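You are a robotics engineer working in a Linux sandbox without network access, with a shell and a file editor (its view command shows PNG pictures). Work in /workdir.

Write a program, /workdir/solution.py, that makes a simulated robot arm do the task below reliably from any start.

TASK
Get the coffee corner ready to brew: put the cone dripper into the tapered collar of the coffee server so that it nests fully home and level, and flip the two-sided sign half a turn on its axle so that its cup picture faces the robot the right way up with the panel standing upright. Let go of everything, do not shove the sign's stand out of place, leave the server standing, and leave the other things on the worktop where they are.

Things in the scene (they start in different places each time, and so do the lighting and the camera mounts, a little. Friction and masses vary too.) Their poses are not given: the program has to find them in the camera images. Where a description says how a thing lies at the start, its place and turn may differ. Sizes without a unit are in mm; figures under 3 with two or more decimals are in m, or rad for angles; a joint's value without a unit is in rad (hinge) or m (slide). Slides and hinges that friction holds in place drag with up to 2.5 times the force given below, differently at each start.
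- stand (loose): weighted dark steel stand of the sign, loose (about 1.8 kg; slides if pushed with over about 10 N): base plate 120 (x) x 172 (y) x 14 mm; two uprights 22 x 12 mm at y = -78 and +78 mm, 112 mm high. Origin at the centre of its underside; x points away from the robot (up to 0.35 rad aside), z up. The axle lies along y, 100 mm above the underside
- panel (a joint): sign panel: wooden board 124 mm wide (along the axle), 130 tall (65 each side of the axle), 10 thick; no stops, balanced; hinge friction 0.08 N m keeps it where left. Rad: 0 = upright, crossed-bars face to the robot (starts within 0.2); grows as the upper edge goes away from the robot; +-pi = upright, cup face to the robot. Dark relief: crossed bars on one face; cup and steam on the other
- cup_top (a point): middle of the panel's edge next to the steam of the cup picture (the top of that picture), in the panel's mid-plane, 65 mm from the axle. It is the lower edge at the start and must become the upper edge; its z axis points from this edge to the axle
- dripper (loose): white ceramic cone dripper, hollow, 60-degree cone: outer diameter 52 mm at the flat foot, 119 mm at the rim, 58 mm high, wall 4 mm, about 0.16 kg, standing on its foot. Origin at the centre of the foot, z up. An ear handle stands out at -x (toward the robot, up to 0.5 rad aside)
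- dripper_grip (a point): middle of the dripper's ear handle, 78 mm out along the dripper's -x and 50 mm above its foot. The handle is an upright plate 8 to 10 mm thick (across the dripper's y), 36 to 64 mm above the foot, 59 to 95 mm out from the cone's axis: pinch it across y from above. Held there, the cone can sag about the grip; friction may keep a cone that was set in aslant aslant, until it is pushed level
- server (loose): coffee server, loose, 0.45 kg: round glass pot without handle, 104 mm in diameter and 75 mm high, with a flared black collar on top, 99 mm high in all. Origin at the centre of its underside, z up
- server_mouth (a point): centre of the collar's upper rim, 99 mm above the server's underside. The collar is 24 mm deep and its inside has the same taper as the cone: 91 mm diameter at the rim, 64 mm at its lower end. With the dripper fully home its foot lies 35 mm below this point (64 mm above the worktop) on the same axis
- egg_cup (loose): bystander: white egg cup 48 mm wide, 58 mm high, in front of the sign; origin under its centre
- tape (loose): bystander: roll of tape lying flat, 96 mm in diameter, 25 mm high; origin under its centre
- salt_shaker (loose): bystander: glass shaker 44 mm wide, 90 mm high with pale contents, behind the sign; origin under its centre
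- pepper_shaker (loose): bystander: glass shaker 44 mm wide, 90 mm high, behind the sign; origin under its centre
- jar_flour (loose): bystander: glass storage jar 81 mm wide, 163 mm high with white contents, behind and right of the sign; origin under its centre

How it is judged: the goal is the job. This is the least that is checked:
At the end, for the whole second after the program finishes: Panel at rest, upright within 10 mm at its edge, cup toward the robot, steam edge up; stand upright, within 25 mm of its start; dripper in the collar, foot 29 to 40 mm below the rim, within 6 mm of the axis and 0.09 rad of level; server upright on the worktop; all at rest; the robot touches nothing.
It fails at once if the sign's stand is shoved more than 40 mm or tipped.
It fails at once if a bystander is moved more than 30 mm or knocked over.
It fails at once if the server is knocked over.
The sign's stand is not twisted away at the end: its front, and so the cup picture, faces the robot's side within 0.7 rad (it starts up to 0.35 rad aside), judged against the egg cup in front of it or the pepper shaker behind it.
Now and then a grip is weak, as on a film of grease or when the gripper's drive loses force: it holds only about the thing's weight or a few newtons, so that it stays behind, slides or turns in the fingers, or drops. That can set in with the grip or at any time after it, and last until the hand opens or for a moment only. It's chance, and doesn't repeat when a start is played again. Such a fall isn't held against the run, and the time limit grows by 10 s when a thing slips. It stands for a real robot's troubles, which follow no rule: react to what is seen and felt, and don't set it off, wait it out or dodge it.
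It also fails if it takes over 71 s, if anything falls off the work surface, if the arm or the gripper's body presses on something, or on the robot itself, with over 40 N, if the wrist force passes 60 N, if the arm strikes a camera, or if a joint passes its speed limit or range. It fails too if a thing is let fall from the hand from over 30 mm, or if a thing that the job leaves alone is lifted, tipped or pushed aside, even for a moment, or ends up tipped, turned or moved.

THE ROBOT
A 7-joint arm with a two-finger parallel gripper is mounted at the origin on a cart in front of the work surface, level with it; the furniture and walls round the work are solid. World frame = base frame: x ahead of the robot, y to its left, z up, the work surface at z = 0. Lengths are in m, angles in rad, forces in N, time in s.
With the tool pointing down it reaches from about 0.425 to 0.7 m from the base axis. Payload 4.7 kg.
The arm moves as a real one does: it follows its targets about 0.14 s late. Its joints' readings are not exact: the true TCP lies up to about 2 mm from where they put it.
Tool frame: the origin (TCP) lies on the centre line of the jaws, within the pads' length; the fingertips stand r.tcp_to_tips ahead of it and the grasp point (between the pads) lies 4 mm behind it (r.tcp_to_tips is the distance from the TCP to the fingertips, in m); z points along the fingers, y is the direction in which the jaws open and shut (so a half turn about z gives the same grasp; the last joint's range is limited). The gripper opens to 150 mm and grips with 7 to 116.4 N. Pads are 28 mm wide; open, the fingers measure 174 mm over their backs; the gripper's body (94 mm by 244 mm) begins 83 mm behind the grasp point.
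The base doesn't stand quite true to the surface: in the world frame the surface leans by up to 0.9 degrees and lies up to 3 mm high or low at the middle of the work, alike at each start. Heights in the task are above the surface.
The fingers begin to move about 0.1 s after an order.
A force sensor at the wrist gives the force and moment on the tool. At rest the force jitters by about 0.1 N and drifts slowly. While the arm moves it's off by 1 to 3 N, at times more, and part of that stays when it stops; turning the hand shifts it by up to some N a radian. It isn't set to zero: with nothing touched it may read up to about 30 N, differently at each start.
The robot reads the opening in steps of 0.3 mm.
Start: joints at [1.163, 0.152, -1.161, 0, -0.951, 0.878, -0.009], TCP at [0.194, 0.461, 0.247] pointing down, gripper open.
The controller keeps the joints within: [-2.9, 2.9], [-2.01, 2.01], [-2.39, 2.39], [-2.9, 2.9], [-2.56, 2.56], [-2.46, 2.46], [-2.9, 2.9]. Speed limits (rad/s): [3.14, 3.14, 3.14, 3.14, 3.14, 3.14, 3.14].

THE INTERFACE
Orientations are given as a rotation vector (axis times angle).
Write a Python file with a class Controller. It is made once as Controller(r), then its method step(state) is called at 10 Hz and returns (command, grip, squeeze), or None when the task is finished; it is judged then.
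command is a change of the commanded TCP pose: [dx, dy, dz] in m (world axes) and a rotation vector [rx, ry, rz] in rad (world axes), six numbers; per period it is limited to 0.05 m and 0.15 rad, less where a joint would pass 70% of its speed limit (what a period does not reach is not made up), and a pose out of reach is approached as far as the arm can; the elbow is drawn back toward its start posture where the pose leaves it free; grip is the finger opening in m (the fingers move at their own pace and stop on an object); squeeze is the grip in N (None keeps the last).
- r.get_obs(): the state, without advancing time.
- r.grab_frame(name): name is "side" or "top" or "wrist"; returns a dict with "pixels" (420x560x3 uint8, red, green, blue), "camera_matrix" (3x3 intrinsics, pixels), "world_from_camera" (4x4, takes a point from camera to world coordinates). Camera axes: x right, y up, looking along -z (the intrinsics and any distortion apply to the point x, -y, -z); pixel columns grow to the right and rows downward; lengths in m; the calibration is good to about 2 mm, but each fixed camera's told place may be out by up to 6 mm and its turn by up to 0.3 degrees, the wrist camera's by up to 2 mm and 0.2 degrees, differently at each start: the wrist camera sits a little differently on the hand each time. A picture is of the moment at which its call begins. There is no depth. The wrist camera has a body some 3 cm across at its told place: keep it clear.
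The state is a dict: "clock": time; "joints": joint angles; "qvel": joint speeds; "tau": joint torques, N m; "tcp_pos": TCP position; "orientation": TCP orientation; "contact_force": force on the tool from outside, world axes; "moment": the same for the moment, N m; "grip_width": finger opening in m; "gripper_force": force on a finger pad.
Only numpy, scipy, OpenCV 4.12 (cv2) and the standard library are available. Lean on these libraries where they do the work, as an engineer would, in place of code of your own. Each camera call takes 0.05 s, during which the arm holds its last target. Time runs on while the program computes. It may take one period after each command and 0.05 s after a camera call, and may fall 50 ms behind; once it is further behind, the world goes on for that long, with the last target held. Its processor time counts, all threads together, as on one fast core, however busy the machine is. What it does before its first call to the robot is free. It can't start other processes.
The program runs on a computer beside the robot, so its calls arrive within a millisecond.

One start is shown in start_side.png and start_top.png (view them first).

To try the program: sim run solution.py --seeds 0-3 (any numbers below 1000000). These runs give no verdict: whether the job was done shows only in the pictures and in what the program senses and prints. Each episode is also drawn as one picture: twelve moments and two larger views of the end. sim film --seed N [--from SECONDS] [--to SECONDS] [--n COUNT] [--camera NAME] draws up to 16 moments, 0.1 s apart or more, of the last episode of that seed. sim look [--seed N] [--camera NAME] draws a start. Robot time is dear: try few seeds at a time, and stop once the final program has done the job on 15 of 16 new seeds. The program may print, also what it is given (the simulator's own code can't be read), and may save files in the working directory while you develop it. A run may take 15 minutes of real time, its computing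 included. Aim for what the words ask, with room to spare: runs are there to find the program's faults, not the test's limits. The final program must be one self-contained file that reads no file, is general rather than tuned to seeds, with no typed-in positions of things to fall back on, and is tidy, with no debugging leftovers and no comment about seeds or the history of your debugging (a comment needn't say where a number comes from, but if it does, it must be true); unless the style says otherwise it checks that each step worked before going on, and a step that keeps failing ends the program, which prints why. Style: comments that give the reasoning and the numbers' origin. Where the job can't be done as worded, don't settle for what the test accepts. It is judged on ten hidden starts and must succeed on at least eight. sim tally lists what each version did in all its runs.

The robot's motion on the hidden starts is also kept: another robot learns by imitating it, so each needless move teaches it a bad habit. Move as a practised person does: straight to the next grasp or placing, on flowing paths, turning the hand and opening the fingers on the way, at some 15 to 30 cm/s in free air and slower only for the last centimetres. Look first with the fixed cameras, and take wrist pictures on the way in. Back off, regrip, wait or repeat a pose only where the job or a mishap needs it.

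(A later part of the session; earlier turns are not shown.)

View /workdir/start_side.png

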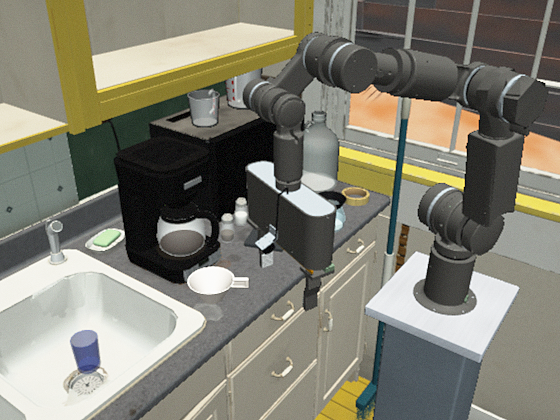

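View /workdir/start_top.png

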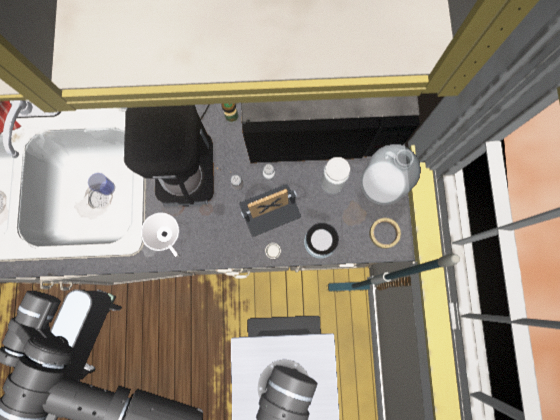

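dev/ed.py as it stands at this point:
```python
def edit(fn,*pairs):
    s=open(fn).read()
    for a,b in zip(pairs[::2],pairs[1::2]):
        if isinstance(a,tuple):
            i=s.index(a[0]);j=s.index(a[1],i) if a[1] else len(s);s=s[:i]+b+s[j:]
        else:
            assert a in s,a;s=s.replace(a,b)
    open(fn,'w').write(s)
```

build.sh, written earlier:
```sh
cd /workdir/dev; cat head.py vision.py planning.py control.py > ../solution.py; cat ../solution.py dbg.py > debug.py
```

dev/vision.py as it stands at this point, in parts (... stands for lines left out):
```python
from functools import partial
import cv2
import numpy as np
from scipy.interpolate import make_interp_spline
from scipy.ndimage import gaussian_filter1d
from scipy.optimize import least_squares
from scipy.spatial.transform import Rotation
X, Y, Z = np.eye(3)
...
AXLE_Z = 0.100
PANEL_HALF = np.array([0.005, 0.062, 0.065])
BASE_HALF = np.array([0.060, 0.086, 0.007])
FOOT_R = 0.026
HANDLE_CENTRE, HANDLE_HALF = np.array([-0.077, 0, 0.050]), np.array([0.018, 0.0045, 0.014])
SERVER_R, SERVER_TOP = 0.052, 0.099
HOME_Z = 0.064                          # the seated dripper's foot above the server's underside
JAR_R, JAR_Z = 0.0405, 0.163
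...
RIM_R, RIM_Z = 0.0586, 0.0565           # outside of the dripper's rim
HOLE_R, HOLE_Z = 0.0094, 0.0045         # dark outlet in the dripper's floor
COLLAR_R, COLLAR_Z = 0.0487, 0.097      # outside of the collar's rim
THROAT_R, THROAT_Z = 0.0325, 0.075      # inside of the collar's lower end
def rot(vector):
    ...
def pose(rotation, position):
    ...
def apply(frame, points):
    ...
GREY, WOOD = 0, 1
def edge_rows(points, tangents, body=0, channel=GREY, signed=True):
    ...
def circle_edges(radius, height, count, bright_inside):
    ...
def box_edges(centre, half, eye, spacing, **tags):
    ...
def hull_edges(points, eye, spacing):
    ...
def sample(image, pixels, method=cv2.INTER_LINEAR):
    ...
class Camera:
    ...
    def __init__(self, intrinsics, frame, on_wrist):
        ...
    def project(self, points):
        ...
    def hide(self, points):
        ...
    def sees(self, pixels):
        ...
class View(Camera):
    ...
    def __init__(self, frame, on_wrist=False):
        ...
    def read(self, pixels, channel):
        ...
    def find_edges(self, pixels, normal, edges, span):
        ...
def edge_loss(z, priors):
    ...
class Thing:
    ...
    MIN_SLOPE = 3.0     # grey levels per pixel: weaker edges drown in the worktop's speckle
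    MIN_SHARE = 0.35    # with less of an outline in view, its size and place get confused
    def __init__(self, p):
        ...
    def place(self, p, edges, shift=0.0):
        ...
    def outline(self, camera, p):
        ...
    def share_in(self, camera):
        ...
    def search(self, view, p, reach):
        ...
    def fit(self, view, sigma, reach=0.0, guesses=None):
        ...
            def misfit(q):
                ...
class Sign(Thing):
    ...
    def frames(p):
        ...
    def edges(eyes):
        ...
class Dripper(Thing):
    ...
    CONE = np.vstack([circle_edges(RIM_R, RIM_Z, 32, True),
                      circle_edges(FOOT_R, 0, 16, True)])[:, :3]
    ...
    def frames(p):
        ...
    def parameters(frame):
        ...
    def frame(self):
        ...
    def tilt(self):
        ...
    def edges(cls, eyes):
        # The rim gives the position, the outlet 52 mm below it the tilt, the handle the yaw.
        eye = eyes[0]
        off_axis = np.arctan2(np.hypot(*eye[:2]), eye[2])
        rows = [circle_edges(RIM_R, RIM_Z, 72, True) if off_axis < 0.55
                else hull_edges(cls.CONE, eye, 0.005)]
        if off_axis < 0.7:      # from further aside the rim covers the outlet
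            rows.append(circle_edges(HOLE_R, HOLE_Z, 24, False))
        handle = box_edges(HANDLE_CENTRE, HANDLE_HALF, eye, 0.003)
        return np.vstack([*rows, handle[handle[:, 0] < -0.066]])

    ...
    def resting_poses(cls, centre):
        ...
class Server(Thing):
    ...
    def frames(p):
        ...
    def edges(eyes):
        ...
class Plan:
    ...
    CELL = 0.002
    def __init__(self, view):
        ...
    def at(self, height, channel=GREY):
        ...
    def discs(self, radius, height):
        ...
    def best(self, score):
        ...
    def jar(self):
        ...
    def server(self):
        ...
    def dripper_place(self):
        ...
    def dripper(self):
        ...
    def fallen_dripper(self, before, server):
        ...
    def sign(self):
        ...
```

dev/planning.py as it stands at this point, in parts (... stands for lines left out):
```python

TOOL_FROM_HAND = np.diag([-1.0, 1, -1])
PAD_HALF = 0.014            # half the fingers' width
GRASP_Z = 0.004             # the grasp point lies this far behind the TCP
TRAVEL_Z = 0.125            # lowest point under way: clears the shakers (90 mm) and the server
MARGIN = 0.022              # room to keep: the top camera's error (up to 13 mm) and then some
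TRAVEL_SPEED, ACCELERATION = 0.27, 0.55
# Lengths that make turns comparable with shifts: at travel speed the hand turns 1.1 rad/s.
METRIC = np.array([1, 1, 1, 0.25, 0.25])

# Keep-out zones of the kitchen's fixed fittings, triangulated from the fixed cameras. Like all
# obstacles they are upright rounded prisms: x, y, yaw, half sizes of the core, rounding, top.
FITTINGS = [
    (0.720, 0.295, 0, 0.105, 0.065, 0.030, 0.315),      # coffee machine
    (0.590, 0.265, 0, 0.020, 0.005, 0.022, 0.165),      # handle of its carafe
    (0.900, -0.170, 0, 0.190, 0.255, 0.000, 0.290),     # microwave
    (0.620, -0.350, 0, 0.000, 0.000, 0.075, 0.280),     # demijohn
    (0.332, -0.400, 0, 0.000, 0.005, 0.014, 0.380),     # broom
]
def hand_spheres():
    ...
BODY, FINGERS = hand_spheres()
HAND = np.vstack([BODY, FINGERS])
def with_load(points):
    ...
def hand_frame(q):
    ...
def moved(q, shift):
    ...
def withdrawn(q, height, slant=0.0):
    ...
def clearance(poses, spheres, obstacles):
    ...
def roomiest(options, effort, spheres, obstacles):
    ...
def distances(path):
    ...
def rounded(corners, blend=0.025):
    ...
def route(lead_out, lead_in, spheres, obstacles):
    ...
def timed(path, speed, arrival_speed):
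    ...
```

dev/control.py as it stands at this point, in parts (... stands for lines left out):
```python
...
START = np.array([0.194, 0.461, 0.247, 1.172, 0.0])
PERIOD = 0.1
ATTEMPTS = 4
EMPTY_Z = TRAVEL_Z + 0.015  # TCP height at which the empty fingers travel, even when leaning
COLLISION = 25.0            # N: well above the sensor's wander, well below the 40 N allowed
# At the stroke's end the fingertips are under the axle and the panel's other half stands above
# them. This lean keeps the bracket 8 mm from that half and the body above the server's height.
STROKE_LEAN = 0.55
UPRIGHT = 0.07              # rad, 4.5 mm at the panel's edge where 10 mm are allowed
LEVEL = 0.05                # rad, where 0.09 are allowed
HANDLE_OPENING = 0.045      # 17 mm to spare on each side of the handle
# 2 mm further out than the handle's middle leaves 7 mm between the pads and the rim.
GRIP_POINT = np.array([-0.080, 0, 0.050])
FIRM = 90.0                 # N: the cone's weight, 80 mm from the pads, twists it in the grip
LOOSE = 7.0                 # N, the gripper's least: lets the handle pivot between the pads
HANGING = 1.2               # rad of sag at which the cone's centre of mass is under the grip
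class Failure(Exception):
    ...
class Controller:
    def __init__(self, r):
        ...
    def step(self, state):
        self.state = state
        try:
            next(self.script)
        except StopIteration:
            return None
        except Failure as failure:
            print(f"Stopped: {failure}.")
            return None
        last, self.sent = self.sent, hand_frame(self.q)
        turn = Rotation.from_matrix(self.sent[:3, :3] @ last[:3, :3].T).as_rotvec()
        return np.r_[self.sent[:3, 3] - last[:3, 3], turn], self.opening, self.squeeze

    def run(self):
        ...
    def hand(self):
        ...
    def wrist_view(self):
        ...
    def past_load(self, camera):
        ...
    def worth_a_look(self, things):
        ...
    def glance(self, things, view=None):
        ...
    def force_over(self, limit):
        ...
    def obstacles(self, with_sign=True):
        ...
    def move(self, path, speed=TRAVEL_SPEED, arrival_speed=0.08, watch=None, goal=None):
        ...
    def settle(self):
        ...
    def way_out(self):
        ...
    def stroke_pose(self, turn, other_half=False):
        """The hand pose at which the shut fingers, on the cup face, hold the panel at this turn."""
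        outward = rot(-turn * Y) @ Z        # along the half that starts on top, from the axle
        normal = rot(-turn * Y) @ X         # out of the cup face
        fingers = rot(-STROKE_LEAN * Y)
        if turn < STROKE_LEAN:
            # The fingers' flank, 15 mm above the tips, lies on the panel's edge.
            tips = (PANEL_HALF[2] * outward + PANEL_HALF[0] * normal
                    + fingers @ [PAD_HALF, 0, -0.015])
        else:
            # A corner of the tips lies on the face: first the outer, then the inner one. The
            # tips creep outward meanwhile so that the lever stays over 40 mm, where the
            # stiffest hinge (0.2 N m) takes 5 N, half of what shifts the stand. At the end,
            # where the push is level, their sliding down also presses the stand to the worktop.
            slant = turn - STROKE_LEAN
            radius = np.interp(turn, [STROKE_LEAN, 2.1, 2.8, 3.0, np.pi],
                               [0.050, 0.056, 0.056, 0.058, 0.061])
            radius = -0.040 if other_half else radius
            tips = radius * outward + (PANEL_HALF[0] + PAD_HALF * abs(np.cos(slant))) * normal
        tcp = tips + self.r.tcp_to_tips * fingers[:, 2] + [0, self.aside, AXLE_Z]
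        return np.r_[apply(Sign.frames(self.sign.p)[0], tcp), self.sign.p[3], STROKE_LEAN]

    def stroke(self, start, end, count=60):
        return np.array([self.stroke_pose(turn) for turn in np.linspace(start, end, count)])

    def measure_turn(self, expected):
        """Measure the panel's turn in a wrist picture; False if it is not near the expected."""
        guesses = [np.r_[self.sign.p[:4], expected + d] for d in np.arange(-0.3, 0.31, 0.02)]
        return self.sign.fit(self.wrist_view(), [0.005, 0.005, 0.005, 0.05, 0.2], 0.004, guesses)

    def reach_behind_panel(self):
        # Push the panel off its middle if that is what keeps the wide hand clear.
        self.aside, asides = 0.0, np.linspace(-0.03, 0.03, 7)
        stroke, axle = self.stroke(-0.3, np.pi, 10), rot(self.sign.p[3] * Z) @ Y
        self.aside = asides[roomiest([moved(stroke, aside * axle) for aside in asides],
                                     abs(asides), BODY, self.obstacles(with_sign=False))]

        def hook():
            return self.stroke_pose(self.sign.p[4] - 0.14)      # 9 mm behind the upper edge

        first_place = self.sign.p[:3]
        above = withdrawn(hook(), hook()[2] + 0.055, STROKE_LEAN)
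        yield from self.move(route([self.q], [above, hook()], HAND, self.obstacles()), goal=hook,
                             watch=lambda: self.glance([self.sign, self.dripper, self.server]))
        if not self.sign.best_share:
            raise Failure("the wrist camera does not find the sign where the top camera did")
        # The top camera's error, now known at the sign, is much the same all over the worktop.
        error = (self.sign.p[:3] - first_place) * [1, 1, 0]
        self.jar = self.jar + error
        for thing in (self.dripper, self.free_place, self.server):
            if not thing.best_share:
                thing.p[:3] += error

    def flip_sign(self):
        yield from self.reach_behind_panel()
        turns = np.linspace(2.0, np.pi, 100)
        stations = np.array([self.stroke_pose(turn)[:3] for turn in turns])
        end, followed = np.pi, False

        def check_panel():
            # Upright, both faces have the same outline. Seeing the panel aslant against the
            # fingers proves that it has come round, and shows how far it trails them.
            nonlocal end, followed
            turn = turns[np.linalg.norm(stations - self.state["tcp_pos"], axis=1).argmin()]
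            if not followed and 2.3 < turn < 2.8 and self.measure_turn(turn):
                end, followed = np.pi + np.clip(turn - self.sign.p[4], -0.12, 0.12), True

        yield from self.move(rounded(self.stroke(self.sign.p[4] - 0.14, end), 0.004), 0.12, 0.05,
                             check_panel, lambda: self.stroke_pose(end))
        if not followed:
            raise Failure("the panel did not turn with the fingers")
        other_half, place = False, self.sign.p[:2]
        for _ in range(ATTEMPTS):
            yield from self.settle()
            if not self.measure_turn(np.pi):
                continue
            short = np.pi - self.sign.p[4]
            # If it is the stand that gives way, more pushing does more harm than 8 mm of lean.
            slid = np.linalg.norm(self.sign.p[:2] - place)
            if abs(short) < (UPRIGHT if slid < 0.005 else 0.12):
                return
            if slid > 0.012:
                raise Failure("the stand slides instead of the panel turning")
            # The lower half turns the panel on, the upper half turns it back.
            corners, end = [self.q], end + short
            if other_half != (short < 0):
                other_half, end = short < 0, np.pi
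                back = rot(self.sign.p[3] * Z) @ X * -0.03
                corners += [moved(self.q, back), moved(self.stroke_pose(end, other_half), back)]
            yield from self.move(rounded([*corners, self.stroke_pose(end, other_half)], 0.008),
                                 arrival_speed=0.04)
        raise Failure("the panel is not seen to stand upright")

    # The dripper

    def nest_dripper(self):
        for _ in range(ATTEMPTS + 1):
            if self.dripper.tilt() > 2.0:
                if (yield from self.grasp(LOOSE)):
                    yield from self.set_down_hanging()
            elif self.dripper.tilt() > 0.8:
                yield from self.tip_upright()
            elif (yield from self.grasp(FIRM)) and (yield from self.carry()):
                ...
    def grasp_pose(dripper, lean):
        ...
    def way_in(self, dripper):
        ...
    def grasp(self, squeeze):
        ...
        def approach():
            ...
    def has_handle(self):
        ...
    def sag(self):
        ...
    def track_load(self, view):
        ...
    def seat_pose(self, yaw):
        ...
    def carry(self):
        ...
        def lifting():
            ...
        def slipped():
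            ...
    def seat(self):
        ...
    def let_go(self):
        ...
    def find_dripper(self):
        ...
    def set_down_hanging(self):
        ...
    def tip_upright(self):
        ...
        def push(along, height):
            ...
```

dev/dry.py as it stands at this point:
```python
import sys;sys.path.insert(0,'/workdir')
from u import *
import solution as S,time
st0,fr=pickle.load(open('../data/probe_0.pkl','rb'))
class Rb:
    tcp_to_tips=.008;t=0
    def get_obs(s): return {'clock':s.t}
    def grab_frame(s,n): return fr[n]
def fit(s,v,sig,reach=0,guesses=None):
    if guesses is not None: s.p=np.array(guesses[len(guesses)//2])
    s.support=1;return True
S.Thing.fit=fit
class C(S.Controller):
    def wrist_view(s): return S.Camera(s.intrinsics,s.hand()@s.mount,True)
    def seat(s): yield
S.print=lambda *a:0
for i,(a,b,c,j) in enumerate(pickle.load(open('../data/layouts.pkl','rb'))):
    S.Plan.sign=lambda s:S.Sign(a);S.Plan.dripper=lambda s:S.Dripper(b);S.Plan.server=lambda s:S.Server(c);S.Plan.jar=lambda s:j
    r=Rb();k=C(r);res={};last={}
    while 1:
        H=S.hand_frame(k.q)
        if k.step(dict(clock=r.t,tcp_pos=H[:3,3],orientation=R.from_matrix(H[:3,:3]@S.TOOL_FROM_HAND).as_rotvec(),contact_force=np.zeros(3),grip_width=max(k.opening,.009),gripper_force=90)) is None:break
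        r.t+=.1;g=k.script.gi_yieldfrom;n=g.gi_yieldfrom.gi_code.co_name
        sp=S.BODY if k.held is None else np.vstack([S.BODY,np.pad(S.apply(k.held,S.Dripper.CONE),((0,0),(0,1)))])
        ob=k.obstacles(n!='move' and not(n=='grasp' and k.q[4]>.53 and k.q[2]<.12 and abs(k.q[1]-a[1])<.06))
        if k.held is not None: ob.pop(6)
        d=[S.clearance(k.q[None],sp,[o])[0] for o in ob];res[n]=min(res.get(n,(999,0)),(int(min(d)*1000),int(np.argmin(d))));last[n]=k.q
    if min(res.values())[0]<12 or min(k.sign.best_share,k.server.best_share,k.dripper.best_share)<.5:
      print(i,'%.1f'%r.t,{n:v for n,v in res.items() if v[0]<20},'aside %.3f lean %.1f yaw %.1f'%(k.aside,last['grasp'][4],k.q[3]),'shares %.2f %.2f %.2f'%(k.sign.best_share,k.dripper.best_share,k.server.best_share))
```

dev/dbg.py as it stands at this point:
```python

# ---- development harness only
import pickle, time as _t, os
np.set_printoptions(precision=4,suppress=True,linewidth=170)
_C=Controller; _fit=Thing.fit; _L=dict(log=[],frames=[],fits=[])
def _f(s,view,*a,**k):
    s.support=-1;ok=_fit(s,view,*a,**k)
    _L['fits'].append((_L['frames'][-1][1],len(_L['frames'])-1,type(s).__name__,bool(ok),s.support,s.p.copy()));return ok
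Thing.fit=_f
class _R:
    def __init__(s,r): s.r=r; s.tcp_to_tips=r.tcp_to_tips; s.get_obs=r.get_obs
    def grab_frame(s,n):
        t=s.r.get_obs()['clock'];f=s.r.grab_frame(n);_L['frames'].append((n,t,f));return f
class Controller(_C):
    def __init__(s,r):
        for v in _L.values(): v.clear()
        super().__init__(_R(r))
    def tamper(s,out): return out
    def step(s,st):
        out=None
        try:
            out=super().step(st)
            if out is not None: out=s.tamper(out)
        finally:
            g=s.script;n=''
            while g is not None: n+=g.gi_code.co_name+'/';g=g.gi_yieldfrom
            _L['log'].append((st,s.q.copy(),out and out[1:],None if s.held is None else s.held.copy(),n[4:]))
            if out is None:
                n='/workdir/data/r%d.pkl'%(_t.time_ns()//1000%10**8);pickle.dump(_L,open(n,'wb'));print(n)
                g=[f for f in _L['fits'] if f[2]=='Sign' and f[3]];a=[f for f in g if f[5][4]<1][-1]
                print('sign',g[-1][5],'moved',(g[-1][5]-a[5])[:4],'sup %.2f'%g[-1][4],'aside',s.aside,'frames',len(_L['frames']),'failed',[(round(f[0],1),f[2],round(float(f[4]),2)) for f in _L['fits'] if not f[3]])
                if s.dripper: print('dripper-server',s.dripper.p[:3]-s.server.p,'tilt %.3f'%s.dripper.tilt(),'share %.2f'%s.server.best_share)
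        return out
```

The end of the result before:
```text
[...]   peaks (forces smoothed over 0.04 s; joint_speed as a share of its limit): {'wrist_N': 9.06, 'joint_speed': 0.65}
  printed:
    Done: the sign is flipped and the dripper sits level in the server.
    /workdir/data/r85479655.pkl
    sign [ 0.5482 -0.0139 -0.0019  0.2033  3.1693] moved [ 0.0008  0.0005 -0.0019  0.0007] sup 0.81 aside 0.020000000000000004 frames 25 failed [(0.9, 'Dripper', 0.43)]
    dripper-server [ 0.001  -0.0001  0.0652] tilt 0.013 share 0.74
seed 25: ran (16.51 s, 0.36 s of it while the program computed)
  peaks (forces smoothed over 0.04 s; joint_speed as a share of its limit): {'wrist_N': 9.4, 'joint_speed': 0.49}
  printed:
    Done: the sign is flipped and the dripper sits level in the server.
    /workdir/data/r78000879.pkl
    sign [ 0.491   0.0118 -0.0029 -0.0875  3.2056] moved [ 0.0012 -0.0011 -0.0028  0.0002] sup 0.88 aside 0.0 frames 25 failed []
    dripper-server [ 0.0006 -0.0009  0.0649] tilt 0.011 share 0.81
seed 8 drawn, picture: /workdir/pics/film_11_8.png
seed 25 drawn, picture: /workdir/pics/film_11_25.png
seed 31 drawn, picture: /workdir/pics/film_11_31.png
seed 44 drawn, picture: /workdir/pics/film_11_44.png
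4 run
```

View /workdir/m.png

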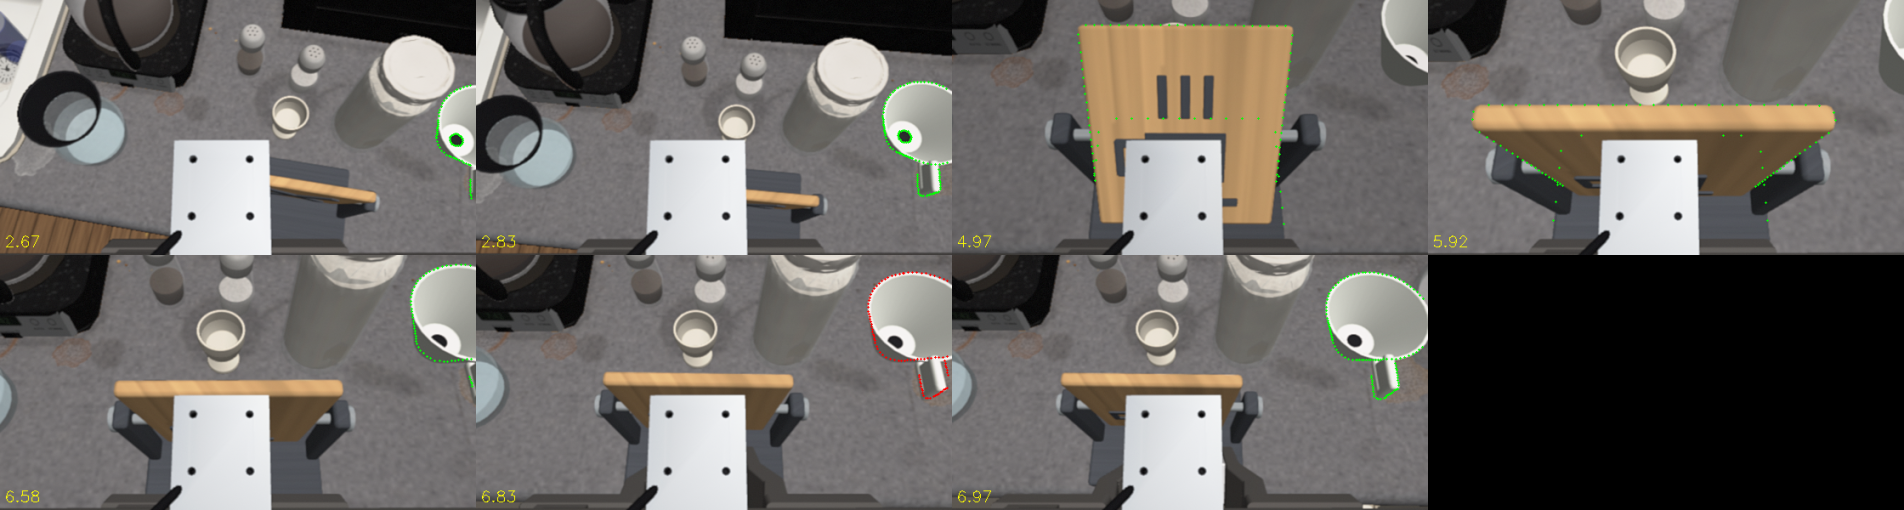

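```bash
cd /workdir; python3 dev/show.py data/r58459359.pkl fli 5 9;python3 dev/show.py data/r79342637.pkl fl 5 6.8; python3 dev/show.py data/r78000879.pkl fl 5 6.8;python3 dev/show.py data/r79342637.pkl f | grep Server; sim film --seed 31 --from 6 --to 9 --n 6 --camera side
```

View /workdir/m.png

```text
5.57 Sign True 0.83 90 [ 0.6285  0.0874 -0.0009  0.0142  2.2206]
6.52 Sign True 0.88 71 [ 0.6289  0.0879 -0.0018  0.016   3.2194]
8.37 Sign False 0.00 38 [ 0.6289  0.0879 -0.0018  0.016   3.2194]
8.42 Sign False 0.00 38 [ 0.6289  0.0879 -0.0018  0.016   3.2194]
8.47 Sign False 0.00 38 [ 0.6289  0.0879 -0.0018  0.016   3.2194]
5.07 [ 0.562  0.058  0.101 -0.015  0.55 ] [0.5716 0.0552 0.1312] [ 0.6 -2.1  3.7] 0.0003 1  flip_sign/move/
5.17 [ 0.564  0.058  0.089 -0.015  0.55 ] [0.5669 0.0553 0.1192] [-0.4 -2.4  0.1] 0.0003 1  flip_sign/move/
5.27 [ 0.569  0.058  0.078 -0.015  0.55 ] [0.5654 0.0553 0.1091] [-2.6 -4.2  3.4] 0.0003 1  flip_sign/move/
5.37 [ 0.576  0.058  0.068 -0.015  0.55 ] [0.5662 0.0553 0.0969] [-2.1 -3.8  2.6] 0.0003 1  flip_sign/move/
5.47 [ 0.584  0.058  0.06  -0.015  0.55 ] [0.5692 0.0558 0.0848] [-1.9 -4.3  2.6] 0.0003 1  flip_sign/move/
5.57 [ 0.599  0.057  0.051 -0.003  0.55 ] [0.5746 0.0573 0.0735] [-2.3 -4.1  3.8] 0.0003 2  flip_sign/move/
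5.72 [0.606 0.057 0.047 0.004 0.55 ] [0.581  0.0585 0.0577] [-2.7 -2.9  4.1] 0.0003 1  flip_sign/move/
5.82 [0.612 0.057 0.044 0.011 0.55 ] [0.5894 0.059  0.0494] [-1.  -1.9  2.5] 0.0003 1  flip_sign/move/
5.92 [0.614 0.057 0.043 0.014 0.55 ] [0.5976 0.0588 0.0441] [-2.9 -2.1  2.2] 0.0003 1  flip_sign/move/
6.02 [0.614 0.057 0.043 0.014 0.55 ] [0.6035 0.0586 0.04  ] [-1.9 -2.5  2. ] 0.0003 1  flip_sign/settle/
6.12 [0.614 0.057 0.043 0.014 0.55 ] [0.6079 0.0585 0.0388] [-1.6 -1.  -0.1] 0.0003 1  flip_sign/settle/
6.22 [0.614 0.057 0.043 0.014 0.55 ] [0.6097 0.0585 0.0388] [-2.2 -1.7 -1.3] 0.0003 1  flip_sign/settle/
6.32 [0.614 0.057 0.043 0.014 0.55 ] [0.6106 0.0585 0.0392] [-2.9 -2.  -2.3] 0.0003 1  flip_sign/settle/
6.42 [0.614 0.057 0.043 0.014 0.55 ] [0.6122 0.0582 0.0406] [-2.2 -1.2 -1.9] 0.0003 1  flip_sign/settle/
6.52 [0.612 0.057 0.043 0.014 0.55 ] [0.6131 0.058  0.0414] [-2.6 -1.6 -2.3] 0.0003 1  flip_sign/move/
6.67 [0.603 0.057 0.043 0.014 0.55 ] [0.6136 0.0579 0.0418] [-2.6 -1.5 -2.2] 0.0003 1  flip_sign/move/
6.77 [0.592 0.057 0.044 0.014 0.55 ] [0.6135 0.0579 0.0427] [-2.8 -2.  -4.4] 0.0003 1  flip_sign/move/
6.87 [0.586 0.057 0.048 0.014 0.55 ] [0.613  0.0581 0.0482] [ 1.6 -2.2 -0.2] 0.0003 0  flip_sign/move/
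6.97 [0.584 0.057 0.057 0.014 0.55 ] [0.6033 0.057  0.0493] [-0.6 -2.8 -0. ] 0.0003 0  flip_sign/move/
7.07 [0.583 0.057 0.072 0.015 0.55 ] [0.5926 0.0561 0.0494] [-1.7 -2.3 -2. ] 0.0003 0  flip_sign/move/
7.17 [0.581 0.057 0.093 0.015 0.55 ] [0.589  0.0561 0.0575] [ 0.6 -2.1  0.5] 0.0003 0  flip_sign/move/
7.27 [0.58  0.057 0.114 0.015 0.55 ] [0.581  0.0545 0.0643] [-1.7 -2.3 -1.7] 0.0003 0  flip_sign/move/
7.37 [0.579 0.057 0.13  0.016 0.55 ] [0.5786 0.0539 0.0811] [-1.1 -1.4 -1.3] 0.0003 0  flip_sign/move/
7.47 [0.58  0.057 0.139 0.016 0.55 ] [0.5813 0.055  0.1053] [ 0.6 -0.7  1.7] 0.0003 0  flip_sign/move/
7.57 [0.585 0.057 0.144 0.016 0.55 ] [0.5808 0.0559 0.1229] [ 0.2 -1.6  0.5] 0.0003 0  flip_sign/move/
7.67 [0.593 0.057 0.145 0.016 0.55 ] [0.581  0.0564 0.1344] [-0.1 -2.5  1.7] 0.0003 0  flip_sign/move/
7.77 [0.598 0.057 0.145 0.016 0.55 ] [0.5839 0.0573 0.1421] [-2.7 -2.5  0.4] 0.0003 0  flip_sign/move/
7.87 [0.602 0.058 0.145 0.016 0.55 ] [0.59   0.0587 0.1457] [ 0.3 -1.9  1.1] 0.0003 0  flip_sign/move/
7.97 [0.606 0.058 0.145 0.016 0.55 ] [0.5942 0.0586 0.1442] [ 0.2 -2.2  0.5] 0.0003 0  flip_sign/move/
8.07 [0.608 0.058 0.145 0.016 0.55 ] [0.5995 0.0584 0.1444] [-0.5 -2.   0.9] 0.0003 0  flip_sign/move/
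8.17 [0.608 0.058 0.145 0.016 0.55 ] [0.6037 0.058  0.1442] [-2.8 -1.4  2.6] 0.0003 1  flip_sign/settle/
8.27 [0.608 0.058 0.145 0.016 0.55 ] [0.6062 0.058  0.1442] [-2.8 -1.5  2.6] 0.0003 1  flip_sign/settle/
8.37 [0.608 0.058 0.145 0.016 0.55 ] [0.6072 0.058  0.1443] [-3.3 -1.8  2.5] 0.0003 1  
5.30 Sign True 0.83 87 [ 0.5576 -0.0313 -0.0008  0.3349  2.3409]
6.05 Sign True 0.88 85 [ 0.5567 -0.0314 -0.001   0.3321  3.1856]
6.70 Dripper True 0.87 71 [ 0.4809  0.1632  0.0002  0.3392  0.0149 -0.0039]
5.00 [ 0.51  -0.051  0.076  0.34   0.55 ] [ 0.5035 -0.0527  0.1044] [-0.5 -0.8  2.1] 0.0003 1  flip_sign/move/
5.10 [ 0.517 -0.048  0.067  0.34   0.55 ] [ 0.505  -0.0531  0.0924] [-1.  -0.6  2.5] 0.0003 1  flip_sign/move/
5.20 [ 0.525 -0.045  0.059  0.34   0.55 ] [ 0.509  -0.0522  0.0808] [-0.5 -0.1  2.2] 0.0003 1  flip_sign/move/
5.30 [ 0.534 -0.041  0.051  0.338  0.55 ] [ 0.515  -0.0503  0.0704] [-1.6 -0.5  3.1] 0.0003 1  flip_sign/move/
5.45 [ 0.538 -0.039  0.047  0.337  0.55 ] [ 0.5229 -0.0477  0.058 ] [-1.5 -1.2  3.2] 0.0003 1  flip_sign/move/
5.55 [ 0.542 -0.037  0.044  0.335  0.55 ] [ 0.5264 -0.0466  0.0486] [-1.  -2.4  2. ] 0.0003 1  flip_sign/move/
5.65 [ 0.543 -0.036  0.044  0.335  0.55 ] [ 0.5302 -0.0451  0.0424] [-2.1 -3.8  0.9] 0.0003 1  flip_sign/move/
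5.75 [ 0.543 -0.036  0.044  0.335  0.55 ] [ 0.5362 -0.0423  0.0411] [-0.6 -3.3 -0.3] 0.0003 1  flip_sign/settle/
5.85 [ 0.543 -0.036  0.044  0.335  0.55 ] [ 0.5395 -0.0397  0.0411] [-0.6 -3.6 -0.5] 0.0003 1  flip_sign/settle/
5.95 [ 0.543 -0.036  0.044  0.335  0.55 ] [ 0.541  -0.038   0.0416] [-1.1 -3.1 -0.7] 0.0003 1  flip_sign/settle/
6.05 [ 0.541 -0.037  0.046  0.335  0.55 ] [ 0.5417 -0.0371  0.042 ] [-1.2 -3.4 -1. ] 0.0003 1  st_dripper/grasp/move/
6.20 [ 0.537 -0.038  0.053  0.335  0.55 ] [ 0.5421 -0.0366  0.0424] [-1.6 -3.6 -1.5] 0.0003 1  st_dripper/grasp/move/
6.30 [ 0.53  -0.041  0.065  0.335  0.55 ] [ 0.542  -0.0364  0.0432] [-1.5 -3.7 -3.1] 0.0003 1  st_dripper/grasp/move/
6.40 [ 0.521 -0.044  0.081  0.335  0.55 ] [ 0.5407 -0.0362  0.0507] [ 1.  -2.3 -0.4] 0.0003 0  st_dripper/grasp/move/
6.50 [ 0.509 -0.048  0.101  0.335  0.549] [ 0.5347 -0.0374  0.0616] [-0.5 -2.2 -0.3] 0.0003 0  st_dripper/grasp/move/
6.60 [ 0.499 -0.05   0.118  0.335  0.545] [ 0.5264 -0.0401  0.0765] [ 0.4 -1.4 -1. ] 0.0003 0  st_dripper/grasp/move/
6.70 [ 0.487 -0.045  0.133  0.335  0.526] [ 0.5166 -0.0438  0.095 ] [-1.8 -2.9  1.2] 0.0003 0  st_dripper/grasp/move/
5.21 Sign True 0.82 90 [ 0.491   0.0119 -0.0018 -0.0867  2.3878]
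6.06 Sign True 0.88 85 [ 0.491   0.0118 -0.0029 -0.0875  3.2056]
5.01 [ 0.447  0.017  0.065 -0.088  0.55 ] [0.4338 0.0173 0.0889] [-0.9 -1.6  0.2] 0.0003 1  flip_sign/move/
5.11 [ 0.456  0.016  0.057 -0.088  0.55 ] [0.4385 0.018  0.0777] [-1.3 -1.8  0.9] 0.0003 1  flip_sign/move/
5.21 [ 0.466  0.015  0.049 -0.087  0.55 ] [0.4449 0.0176 0.0679] [-1.2 -0.7  0.8] 0.0003 1  flip_sign/move/
5.36 [ 0.472  0.014  0.045 -0.087  0.55 ] [0.4549 0.0172 0.0573] [0.  0.  2.3] 0.0003 1  flip_sign/move/
5.46 [ 0.476  0.013  0.043 -0.087  0.55 ] [0.4587 0.0158 0.047 ] [ 0.7  0.1 -0.8] 0.0003 1  flip_sign/move/
5.56 [ 0.477  0.013  0.042 -0.087  0.55 ] [0.4631 0.0141 0.0401] [-1.1 -0.2 -0. ] 0.0003 1  flip_sign/move/
5.66 [ 0.477  0.013  0.042 -0.087  0.55 ] [0.4695 0.0133 0.0387] [-0.2  1.1 -0.4] 0.0003 1  flip_sign/settle/
5.76 [ 0.477  0.013  0.042 -0.087  0.55 ] [0.4723 0.0131 0.0386] [-0.2  0.8 -1.9] 0.0003 1  flip_sign/settle/
5.86 [ 0.477  0.013  0.042 -0.087  0.55 ] [0.4735 0.0129 0.039 ] [-1.2  0.7 -2.6] 0.0003 1  flip_sign/settle/
5.96 [ 0.477  0.013  0.042 -0.087  0.55 ] [0.4748 0.0127 0.0402] [-1.   0.4 -2.4] 0.0003 1  flip_sign/settle/
6.06 [ 0.475  0.013  0.045 -0.087  0.55 ] [0.4756 0.0126 0.0409] [-1.2  0.5 -2.8] 0.0003 1  st_dripper/grasp/move/
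6.21 [ 0.471  0.014  0.052 -0.087  0.55 ] [0.4761 0.0127 0.0414] [-1.2 -0.2 -2.6] 0.0003 1  st_dripper/grasp/move/
6.31 [ 0.464  0.014  0.063 -0.087  0.55 ] [0.4762 0.0128 0.0429] [-1.   0.1 -4.3] 0.0003 1  st_dripper/grasp/move/
6.41 [ 0.454  0.015  0.08  -0.087  0.55 ] [0.4752 0.0124 0.0509] [ 1.8  0.1 -1.7] 0.0003 0  st_dripper/grasp/move/
6.51 [ 0.441  0.016  0.1   -0.087  0.55 ] [0.4697 0.012  0.0622] [ 1.5 -0.8 -1.3] 0.0003 0  st_dripper/grasp/move/
6.61 [ 0.431  0.019  0.117 -0.088  0.547] [0.4606 0.0128 0.0768] [ 0.8 -0.7 -2.1] 0.0003 0  st_dripper/grasp/move/
6.71 [ 0.424  0.024  0.128 -0.091  0.541] [0.4504 0.0143 0.0954] [ 0.8 -0.8  0.3] 0.0003 0  st_dripper/grasp/move/
0.05 Server True 1.00 108 [ 0.4381 -0.1207 -0.    ]
10.30 Server True 0.81 42 [ 0.4312 -0.1255  0.0001]
10.45 Server True 0.91 97 [ 0.4317 -0.1231  0.    ]
picture: /workdir/pics/part_0_31.png
```

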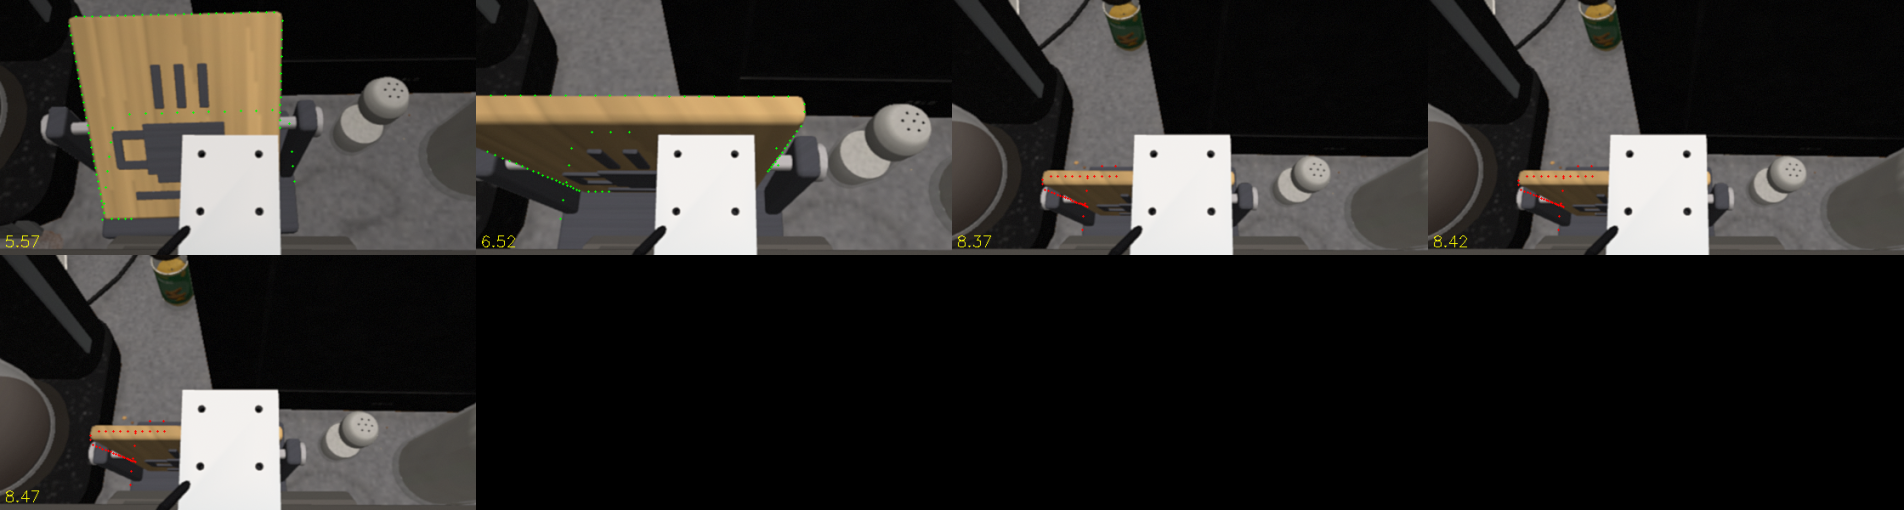

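```bash
cd /workdir; python3 dev/show.py data/r58459359.pkl fl 2.3 5.1; sim film --seed 31 --from 3.6 --to 5.4 --n 9 --camera wrist
```

View /workdir/pics/part_0_31.png

```text
2.52 Sign True 0.90 138 [ 0.6221  0.0871 -0.0001 -0.0154 -0.0706]
2.42 [0.465 0.164 0.226 0.298 0.405] [0.4113 0.2076 0.2261] [-1.4 -1.8  0. ] 0.0003 0  ach_behind_panel/move/
2.52 [0.493 0.141 0.225 0.232 0.435] [0.4311 0.1897 0.2259] [-0.1 -1.8 -0.7] 0.0003 0  ach_behind_panel/move/
2.67 [0.512 0.127 0.224 0.19  0.455] [0.4583 0.1612 0.2257] [-1.3 -4.2  0.4] 0.0003 0  ach_behind_panel/move/
2.77 [0.532 0.113 0.223 0.149 0.474] [0.4777 0.1499 0.2245] [ 0.6 -2.3  0.5] 0.0003 0  ach_behind_panel/move/
2.87 [0.552 0.099 0.222 0.108 0.493] [0.4966 0.1348 0.2207] [ 0.3 -1.9 -0.7] 0.0003 0  ach_behind_panel/move/
2.97 [0.573 0.086 0.221 0.069 0.511] [0.5143 0.1192 0.2152] [-1.2 -2.8 -2.2] 0.0003 0  ach_behind_panel/move/
3.07 [0.593 0.074 0.219 0.034 0.527] [0.5372 0.1054 0.2155] [ 0.5 -1.6  0.2] 0.0003 0  ach_behind_panel/move/
3.17 [0.61  0.065 0.215 0.009 0.538] [0.5584 0.092  0.215 ] [-0.6 -1.5 -0.7] 0.0003 0  ach_behind_panel/move/
3.27 [ 0.622  0.06   0.208 -0.005  0.545] [0.5783 0.0794 0.213 ] [ 0.5 -2.6  0.5] 0.0003 0  ach_behind_panel/move/
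3.37 [ 0.634  0.058  0.196 -0.013  0.549] [0.5962 0.0676 0.2099] [ 0.3 -2.4  0.5] 0.0003 0  ach_behind_panel/move/
3.47 [ 0.644  0.057  0.183 -0.015  0.55 ] [0.6105 0.0606 0.2037] [-1.2 -1.5  1.1] 0.0003 0  ach_behind_panel/move/
3.57 [ 0.649  0.057  0.174 -0.015  0.55 ] [0.6228 0.0568 0.1934] [ 0.7 -4.4  1.3] 0.0003 0  ach_behind_panel/move/
3.67 [ 0.654  0.057  0.167 -0.015  0.55 ] [0.6324 0.0551 0.1809] [-0.2 -2.9 -0.9] 0.0003 0  ach_behind_panel/move/
3.77 [ 0.655  0.057  0.164 -0.015  0.55 ] [0.6426 0.0548 0.1739] [-0.4 -2.8  4.4] 0.0003 1  ach_behind_panel/move/
3.87 [ 0.656  0.057  0.164 -0.015  0.55 ] [0.6517 0.0548 0.1711] [ 1.  -3.9  7.7] 0.0003 4  ach_behind_panel/move/
3.97 [ 0.653  0.057  0.164 -0.015  0.55 ] [0.6564 0.0547 0.1691] [ 1.7 -4.5  8.7] 0.0003 4  flip_sign/move/
4.07 [ 0.645  0.057  0.166 -0.015  0.55 ] [0.6579 0.0547 0.1684] [ 2.5 -4.9  7.9] 0.0003 4  flip_sign/move/
4.17 [ 0.633  0.057  0.166 -0.015  0.55 ] [0.6578 0.0547 0.1687] [ 4.7 -3.9  2.9] 0.0003 2  flip_sign/move/
4.27 [ 0.621  0.057  0.164 -0.015  0.55 ] [0.6538 0.0546 0.1704] [ 4.4 -1.7  3.4] 0.0003 2  flip_sign/move/
4.37 [ 0.61   0.057  0.161 -0.015  0.55 ] [0.6458 0.0547 0.173 ] [ 3.4 -1.6  6.1] 0.0003 3  flip_sign/move/
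4.47 [ 0.598  0.057  0.157 -0.015  0.55 ] [0.6376 0.055  0.1747] [ 3.1 -3.4  8.1] 0.0003 4  flip_sign/move/
4.57 [ 0.587  0.058  0.152 -0.015  0.55 ] [0.6286 0.0551 0.1751] [ 2.6 -3.5 14. ] 0.0003 7  flip_sign/move/
4.67 [ 0.578  0.058  0.145 -0.015  0.55 ] [0.6186 0.0553 0.1742] [-0.7 -4.6 19.9] 0.0003 9  flip_sign/move/
4.77 [ 0.571  0.058  0.135 -0.015  0.55 ] [0.6084 0.0555 0.1715] [-6.8 -4.3 26.6] 0.0003 13  flip_sign/move/
4.87 [ 0.565  0.058  0.125 -0.015  0.55 ] [0.5984 0.0556 0.1661] [-8.8 -3.1 29. ] 0.0003 13  flip_sign/move/
4.97 [ 0.562  0.058  0.113 -0.015  0.55 ] [0.5782 0.0553 0.1424] [-2.2  0.2 -2.5] 0.0003 1  flip_sign/move/
5.07 [ 0.562  0.058  0.101 -0.015  0.55 ] [0.5716 0.0552 0.1312] [ 0.6 -2.1  3.7] 0.0003 1  flip_sign/move/
picture: /workdir/pics/part_1_31.png
```

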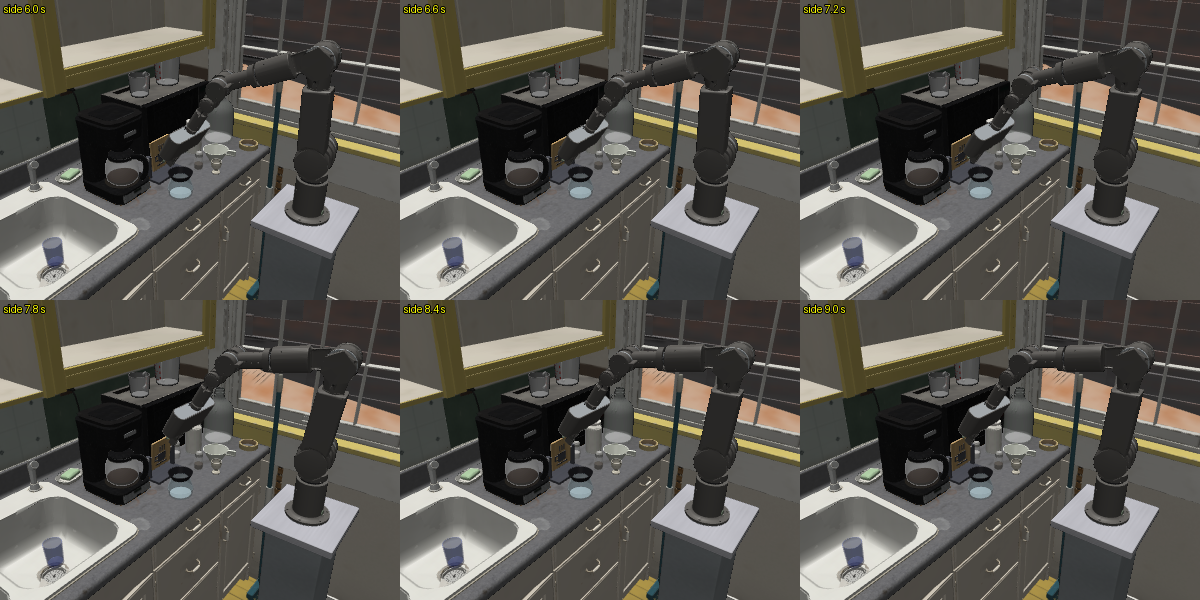

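```bash
cd /workdir/dev; python3 - <<'E'
from ed import edit
edit('vision.py',
("        rows = [circle_edges(RIM_R, RIM_Z, 72, True) if","        if off_axis < 0.7"),
'''        mouth_seen = eye[2] > RIM_Z
        rows = [circle_edges(RIM_R, RIM_Z, 72, True)] if mouth_seen else []
        if off_axis > 0.9:      # the outer wall, which in shade can be darker than the worktop
            hull = hull_edges(cls.CONE, eye, 0.005)
            hull[:, 8] = hull[:, 2] > RIM_Z - 0.001
            rows.append(hull[hull[:, 8] == 0] if mouth_seen else hull)
''')
edit('planning.py',"turns 1.1 rad/s","turns 0.8 rad/s","0.25, 0.25]","0.33, 0.33]")
edit('control.py',
("        last, self.sent = ","\n    def run"),
'''        # The robot drops whatever exceeds its limits for one period, so stay inside them and
        # send the rest with the next command.
        shift = self.q[:3] - self.sent[:3, 3]
        turn = Rotation.from_matrix(hand_frame(self.q)[:3, :3] @ self.sent[:3, :3].T).as_rotvec()
        share = 1 / max(1, np.linalg.norm(shift) / 0.045, np.linalg.norm(turn) / 0.11)
        self.sent = pose(rot(share * turn) @ self.sent[:3, :3], self.sent[:3, 3] + share * shift)
        return share * np.r_[shift, turn], self.opening, self.squeeze
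''',
"UPRIGHT = 0.07              # rad, 4.5 mm at the panel's edge where 10 mm are allowed",
"STROKE_END = np.pi - 0.05   # measured: at the end the panel is 0.05 rad ahead of the geometry\nUPRIGHT = 0.08              # rad, 5 mm at the panel's edge where 10 mm are allowed",
"15 mm above the tips","18 mm above the tips","[PAD_HALF, 0, -0.015]","[PAD_HALF, 0, -0.018]","[0.050, 0.056,","[0.047, 0.056,",
("    def measure_turn","    def reach_behind"),
'''    def measure_turn(self, expected, spread=0.3):
        """Measure the panel's turn in a wrist picture; False if it is not near the expected."""
        guesses = [np.r_[self.sign.p[:4], expected + d] for d in np.arange(-spread, spread, 0.03)]
        return self.sign.fit(self.wrist_view(), [0.005, 0.005, 0.005, 0.05, 0.2], 0.006, guesses)

    def flip_sign(self):
        for _ in range(ATTEMPTS - 1):
            if (yield from self.reach_behind_panel()) and (yield from self.push_round()):
                return (yield from self.true_up())
            print("The panel did not come round with the fingers.")
            above = withdrawn(self.q, 0.21, STROKE_LEAN if self.q[2] < EMPTY_Z else 0)
            front = apply(Sign.frames(self.sign.p)[0], [-0.07, 0, 0.21])
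            yield from self.move(rounded([self.q, above, np.r_[front, self.q[3:]]], 0.015))
            # Turned further than this, the panel would have been seen during the stroke.
            if not self.measure_turn(1.05, 1.55):
                raise Failure("the wrist camera has lost the panel")
        raise Failure("the panel keeps failing to turn")

''',
("        def hook():","    # The dripper\n"),
'''        def hook():
            return self.stroke_pose(self.sign.p[4] - 0.24)

        # The arm strays up to 8 mm from a quick path, and a fingertip that brushes the upper
        # edge drags it along. So come down steeply, 15 mm behind that edge.
        above = withdrawn(hook(), hook()[2] + 0.065, 0.2 if self.sign.p[4] < 1 else STROKE_LEAN)
        first_place = self.sign.p[:3]
        yield from self.move(route([self.q], [above, hook()], HAND, self.obstacles()), goal=hook,
                             watch=lambda: self.glance([self.sign, self.dripper, self.server]))
        # The top camera's error, now known at the sign, is much the same all over the worktop.
        error = (self.sign.p[:3] - first_place) * [1, 1, 0]
        self.jar = self.jar + error
        for thing in (self.dripper, self.free_place, self.server):
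            if not thing.best_share:
                thing.p[:3] += error
        return self.sign.best_share > 0

    def push_round(self):
        """The stroke; return whether the panel came round with it."""
        turns = np.linspace(2.0, np.pi, 40)
        stations = self.stroke(turns[0], turns[-1], len(turns))[:, :3]
        jammed, followed = self.force_over(14), False

        def check_panel():
            # Upright, both faces have the same outline. Seeing the panel aslant against the
            # fingers is what proves that it has come round.
            nonlocal followed
            turn = turns[np.linalg.norm(stations - self.state["tcp_pos"], axis=1).argmin()]
            followed = followed or (2.2 < turn < 2.8 and self.measure_turn(turn))
            return jammed()

        path = rounded(self.stroke(self.sign.p[4] - 0.24, STROKE_END), 0.004)
        yield from self.move(path, 0.13, 0.05, check_panel, lambda: self.stroke_pose(STROKE_END))
        return followed

    def true_up(self):
        """Check that the panel stands upright, and nudge it if it does not."""
        end, place = STROKE_END, self.sign.p[:2]
        back = rot(self.sign.p[3] * Z) @ X * -0.03
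        for _ in range(ATTEMPTS):
            yield from self.settle()
            if not self.measure_turn(np.pi):
                yield
                continue
            short, slid = np.pi - self.sign.p[4], np.linalg.norm(self.sign.p[:2] - place)
            if abs(short) < UPRIGHT:
                return
            if slid > 0.012:
                raise Failure("the stand slides instead of the panel turning")
            # The lower half turns the panel on, the upper half turns it back.
            end += short
            push = self.stroke_pose(end) if short > 0 else self.stroke_pose(np.pi + 0.03, True)
            other_half = abs(push[2] - self.q[2]) > 0.04
            detour = [moved(self.q, back), moved(push, back)] if other_half else []
            yield from self.move(rounded([self.q, *detour, push], 0.008), arrival_speed=0.04)
            if short < 0:       # up here the bracket hides the panel until the hand draws back
                yield from self.settle()
                yield from self.move(rounded([self.q, moved(self.q, 1.5 * back)]))
        raise Failure("the panel is not seen to stand upright")

''',
'''    def reach_behind_panel(self):
''','''    def reach_behind_panel(self):
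        """Bring the fingers behind the panel; return whether the wrist camera saw the sign."""
''')
s=open('dry.py').read()
s=s.replace("n!='move' and","n not in('push_round','true_up') and").replace("r=Rb();","r=Rb();gap=1;").replace("        sp=S.BODY if","""        if n=='reach_behind_panel':
            e=S.apply(np.linalg.inv(S.Sign.frames(a)[1])@S.hand_frame(k.q),[[-.014,0,z] for z in(-.008,0,.01,.02)]);gap=min(gap,np.linalg.norm((abs(e)-S.PANEL_HALF-[0,.012,0]).clip(0),axis=1).min())
        sp=S.BODY if""").replace("    if min(res.values())[0]<12","    G.append(gap)\n    if min(res.values())[0]<6").replace("S.print=","G=[];S.print=").replace("<.5:","<.42:")+"print(min(G),max(G))\n"
open('dry.py','w').write(s)
# harness: re-measure the sign in later wrist frames, after the fingers have left it
edit('dbg.py',"                if s.dripper:","""                late=[]
                for n_,t_,f_ in _L['frames']:
                    if n_=='wrist' and t_>g[-1][0]+.4:
                        z=Sign(g[-1][5]);v=View(f_,True)
                        if z.share_in(v)>.5 and _fit(z,v,[.005,.005,.003,.05,.2],.004): late.append(round(float(z.p[4]),3))
                print('later',late[:4])
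                if s.dripper:""")
E
sh build.sh; python3 ttop.py | grep -c None; python3 dry.py; cd ..;  sim run dev/debug.py --seeds 31,49,100-105 | grep -v drawn
```

```text
0
29 13.4 {'carry': (13, 5), 'seat': (13, 5)} aside 0.000 lean -0.0 yaw 0.3 shares 0.86 0.51 0.37
49 13.2 {'carry': (3, 1)} aside 0.000 lean -0.0 yaw 0.1 shares 0.49 0.50 1.00
52 13.1 {'carry': (3, 1)} aside 0.000 lean -0.0 yaw 0.1 shares 0.87 0.53 0.44
74 14.0 {'grasp': (4, 4), 'carry': (11, 4)} aside 0.000 lean -0.3 yaw -0.1 shares 0.71 0.57 0.67
77 12.9 {'push_round': (13, 6), 'grasp': (0, 5), 'carry': (0, 5)} aside -0.030 lean -0.5 yaw 0.3 shares 0.93 0.58 0.50
0.009492285253869337 0.01356287209531666
seed 31: ran (16.24 s, 0.39 s of it while the program computed)
  peaks (forces smoothed over 0.04 s; joint_speed as a share of its limit): {'wrist_N': 7.65, 'joint_speed': 0.41}
  printed:
    Done: the sign is flipped and the dripper sits level in the server.
    /workdir/data/r62764222.pkl
    sign [ 0.6222  0.0869 -0.002  -0.0232  3.1106] moved [-0.0003  0.0001 -0.002  -0.0084] sup 0.85 aside -0.03 frames 23 failed []
    later [3.14]
    dripper-server [0.0013 0.0003 0.0648] tilt 0.010 share 0.82
seed 49: ran (16.82 s, 0.52 s of it while the program computed)
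  peaks (forces smoothed over 0.04 s; joint_speed as a share of its limit): {'wrist_N': 9.02, 'joint_speed': 0.45}
  printed:
    Done: the sign is flipped and the dripper sits level in the server.
    /workdir/data/r76097380.pkl
    sign [ 0.449  -0.0447 -0.0019  0.0894  3.1217] moved [-0.0053  0.0005 -0.0019  0.0029] sup 0.80 aside 0.0 frames 26 failed []
    later [3.117, 3.115, 3.115, 3.111]
    dripper-server [ 0.0014 -0.0001  0.0669] tilt 0.016 share 1.00
seed 100: ran (17.06 s, 0.41 s of it while the program computed)
  peaks (forces smoothed over 0.04 s; joint_speed as a share of its limit): {'wrist_N': 10.46, 'joint_speed': 0.54}
  printed:
    Done: the sign is flipped and the dripper sits level in the server.
    /workdir/data/r78128880.pkl
    sign [ 0.5366  0.0071 -0.0035 -0.3167  3.0947] moved [ 0.0004  0.0023 -0.0034  0.0066] sup 0.78 aside -0.03 frames 25 failed []
    later [3.131, 3.126, 3.132]
    dripper-server [ 0.0016 -0.0003  0.065 ] tilt 0.012 share 0.97
seed 101: ran (17.35 s, 0.5 s of it while the program computed)
  peaks (forces smoothed over 0.04 s; joint_speed as a share of its limit): {'wrist_N': 8.18, 'joint_speed': 0.33}
  printed:
    Done: the sign is flipped and the dripper sits level in the server.
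    /workdir/data/r76435747.pkl
    sign [ 0.4882  0.073  -0.0028  0.0699  3.1974] moved [ 0.0002  0.0002 -0.0029  0.0003] sup 0.87 aside 0.0 frames 27 failed []
    later [3.216, 3.215, 3.213, 3.223]
    dripper-server [0.0035 0.001  0.0656] tilt 0.044 share 0.43
seed 102: ran (18.19 s, 0.44 s of it while the program computed)
  peaks (forces smoothed over 0.04 s; joint_speed as a share of its limit): {'wrist_N': 8.59, 'joint_speed': 0.66}
  printed:
    Done: the sign is flipped and the dripper sits level in the server.
    /workdir/data/r19070954.pkl
    sign [ 0.4489  0.1218 -0.0043 -0.1351  3.1038] moved [ 0.0012 -0.0019 -0.0042 -0.0023] sup 0.84 aside 0.0 frames 27 failed []
    later [3.109, 3.102, 3.112, 3.1]
    dripper-server [0.0003 0.0068 0.0624] tilt 0.020 share 0.91
seed 103: ran (20.16 s, 0.51 s of it while the program computed)
  peaks (forces smoothed over 0.04 s; joint_speed as a share of its limit): {'wrist_N': 9.31, 'joint_speed': 0.48}
  printed:
    The dripper slipped.
    The dripper is not home yet.
    Done: the sign is flipped and the dripper sits level in the server.
    /workdir/data/r39690160.pkl
    sign [ 0.5053  0.0979 -0.0033  0.255   3.1265] moved [ 0.0008 -0.0004 -0.0033 -0.0011] sup 0.83 aside 0.0 frames 31 failed []
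    later [3.127, 3.127, 3.127, 3.123]
    dripper-server [0.0013 0.0011 0.0625] tilt 0.007 share 1.00
seed 104: ran (17.47 s, 0.47 s of it while the program computed)
  peaks (forces smoothed over 0.04 s; joint_speed as a share of its limit): {'wrist_N': 9.43, 'joint_speed': 0.4}
  printed:
    Done: the sign is flipped and the dripper sits level in the server.
    /workdir/data/r29726339.pkl
    sign [ 0.5287 -0.0201 -0.0026 -0.258   3.1292] moved [ 0.0007 -0.0001 -0.0025 -0.0019] sup 0.83 aside 0.0 frames 24 failed []
    later [3.131, 3.131, 3.13, 3.128]
    dripper-server [0.0014 0.0005 0.0648] tilt 0.013 share 1.00
seed 105: ran (16.97 s, 0.33 s of it while the program computed)
  peaks (forces smoothed over 0.04 s; joint_speed as a share of its limit): {'wrist_N': 10.38, 'joint_speed': 0.41}
  printed:
    Done: the sign is flipped and the dripper sits level in the server.
    /workdir/data/r36094971.pkl
    sign [ 0.6032 -0.0274 -0.0015  0.0129  3.1346] moved [-0.0013 -0.0002 -0.0015  0.0026] sup 0.81 aside 0.0 frames 25 failed []
    later [3.135, 3.143]
    dripper-server [0.0009 0.     0.066 ] tilt 0.012 share 1.00
8 run
```

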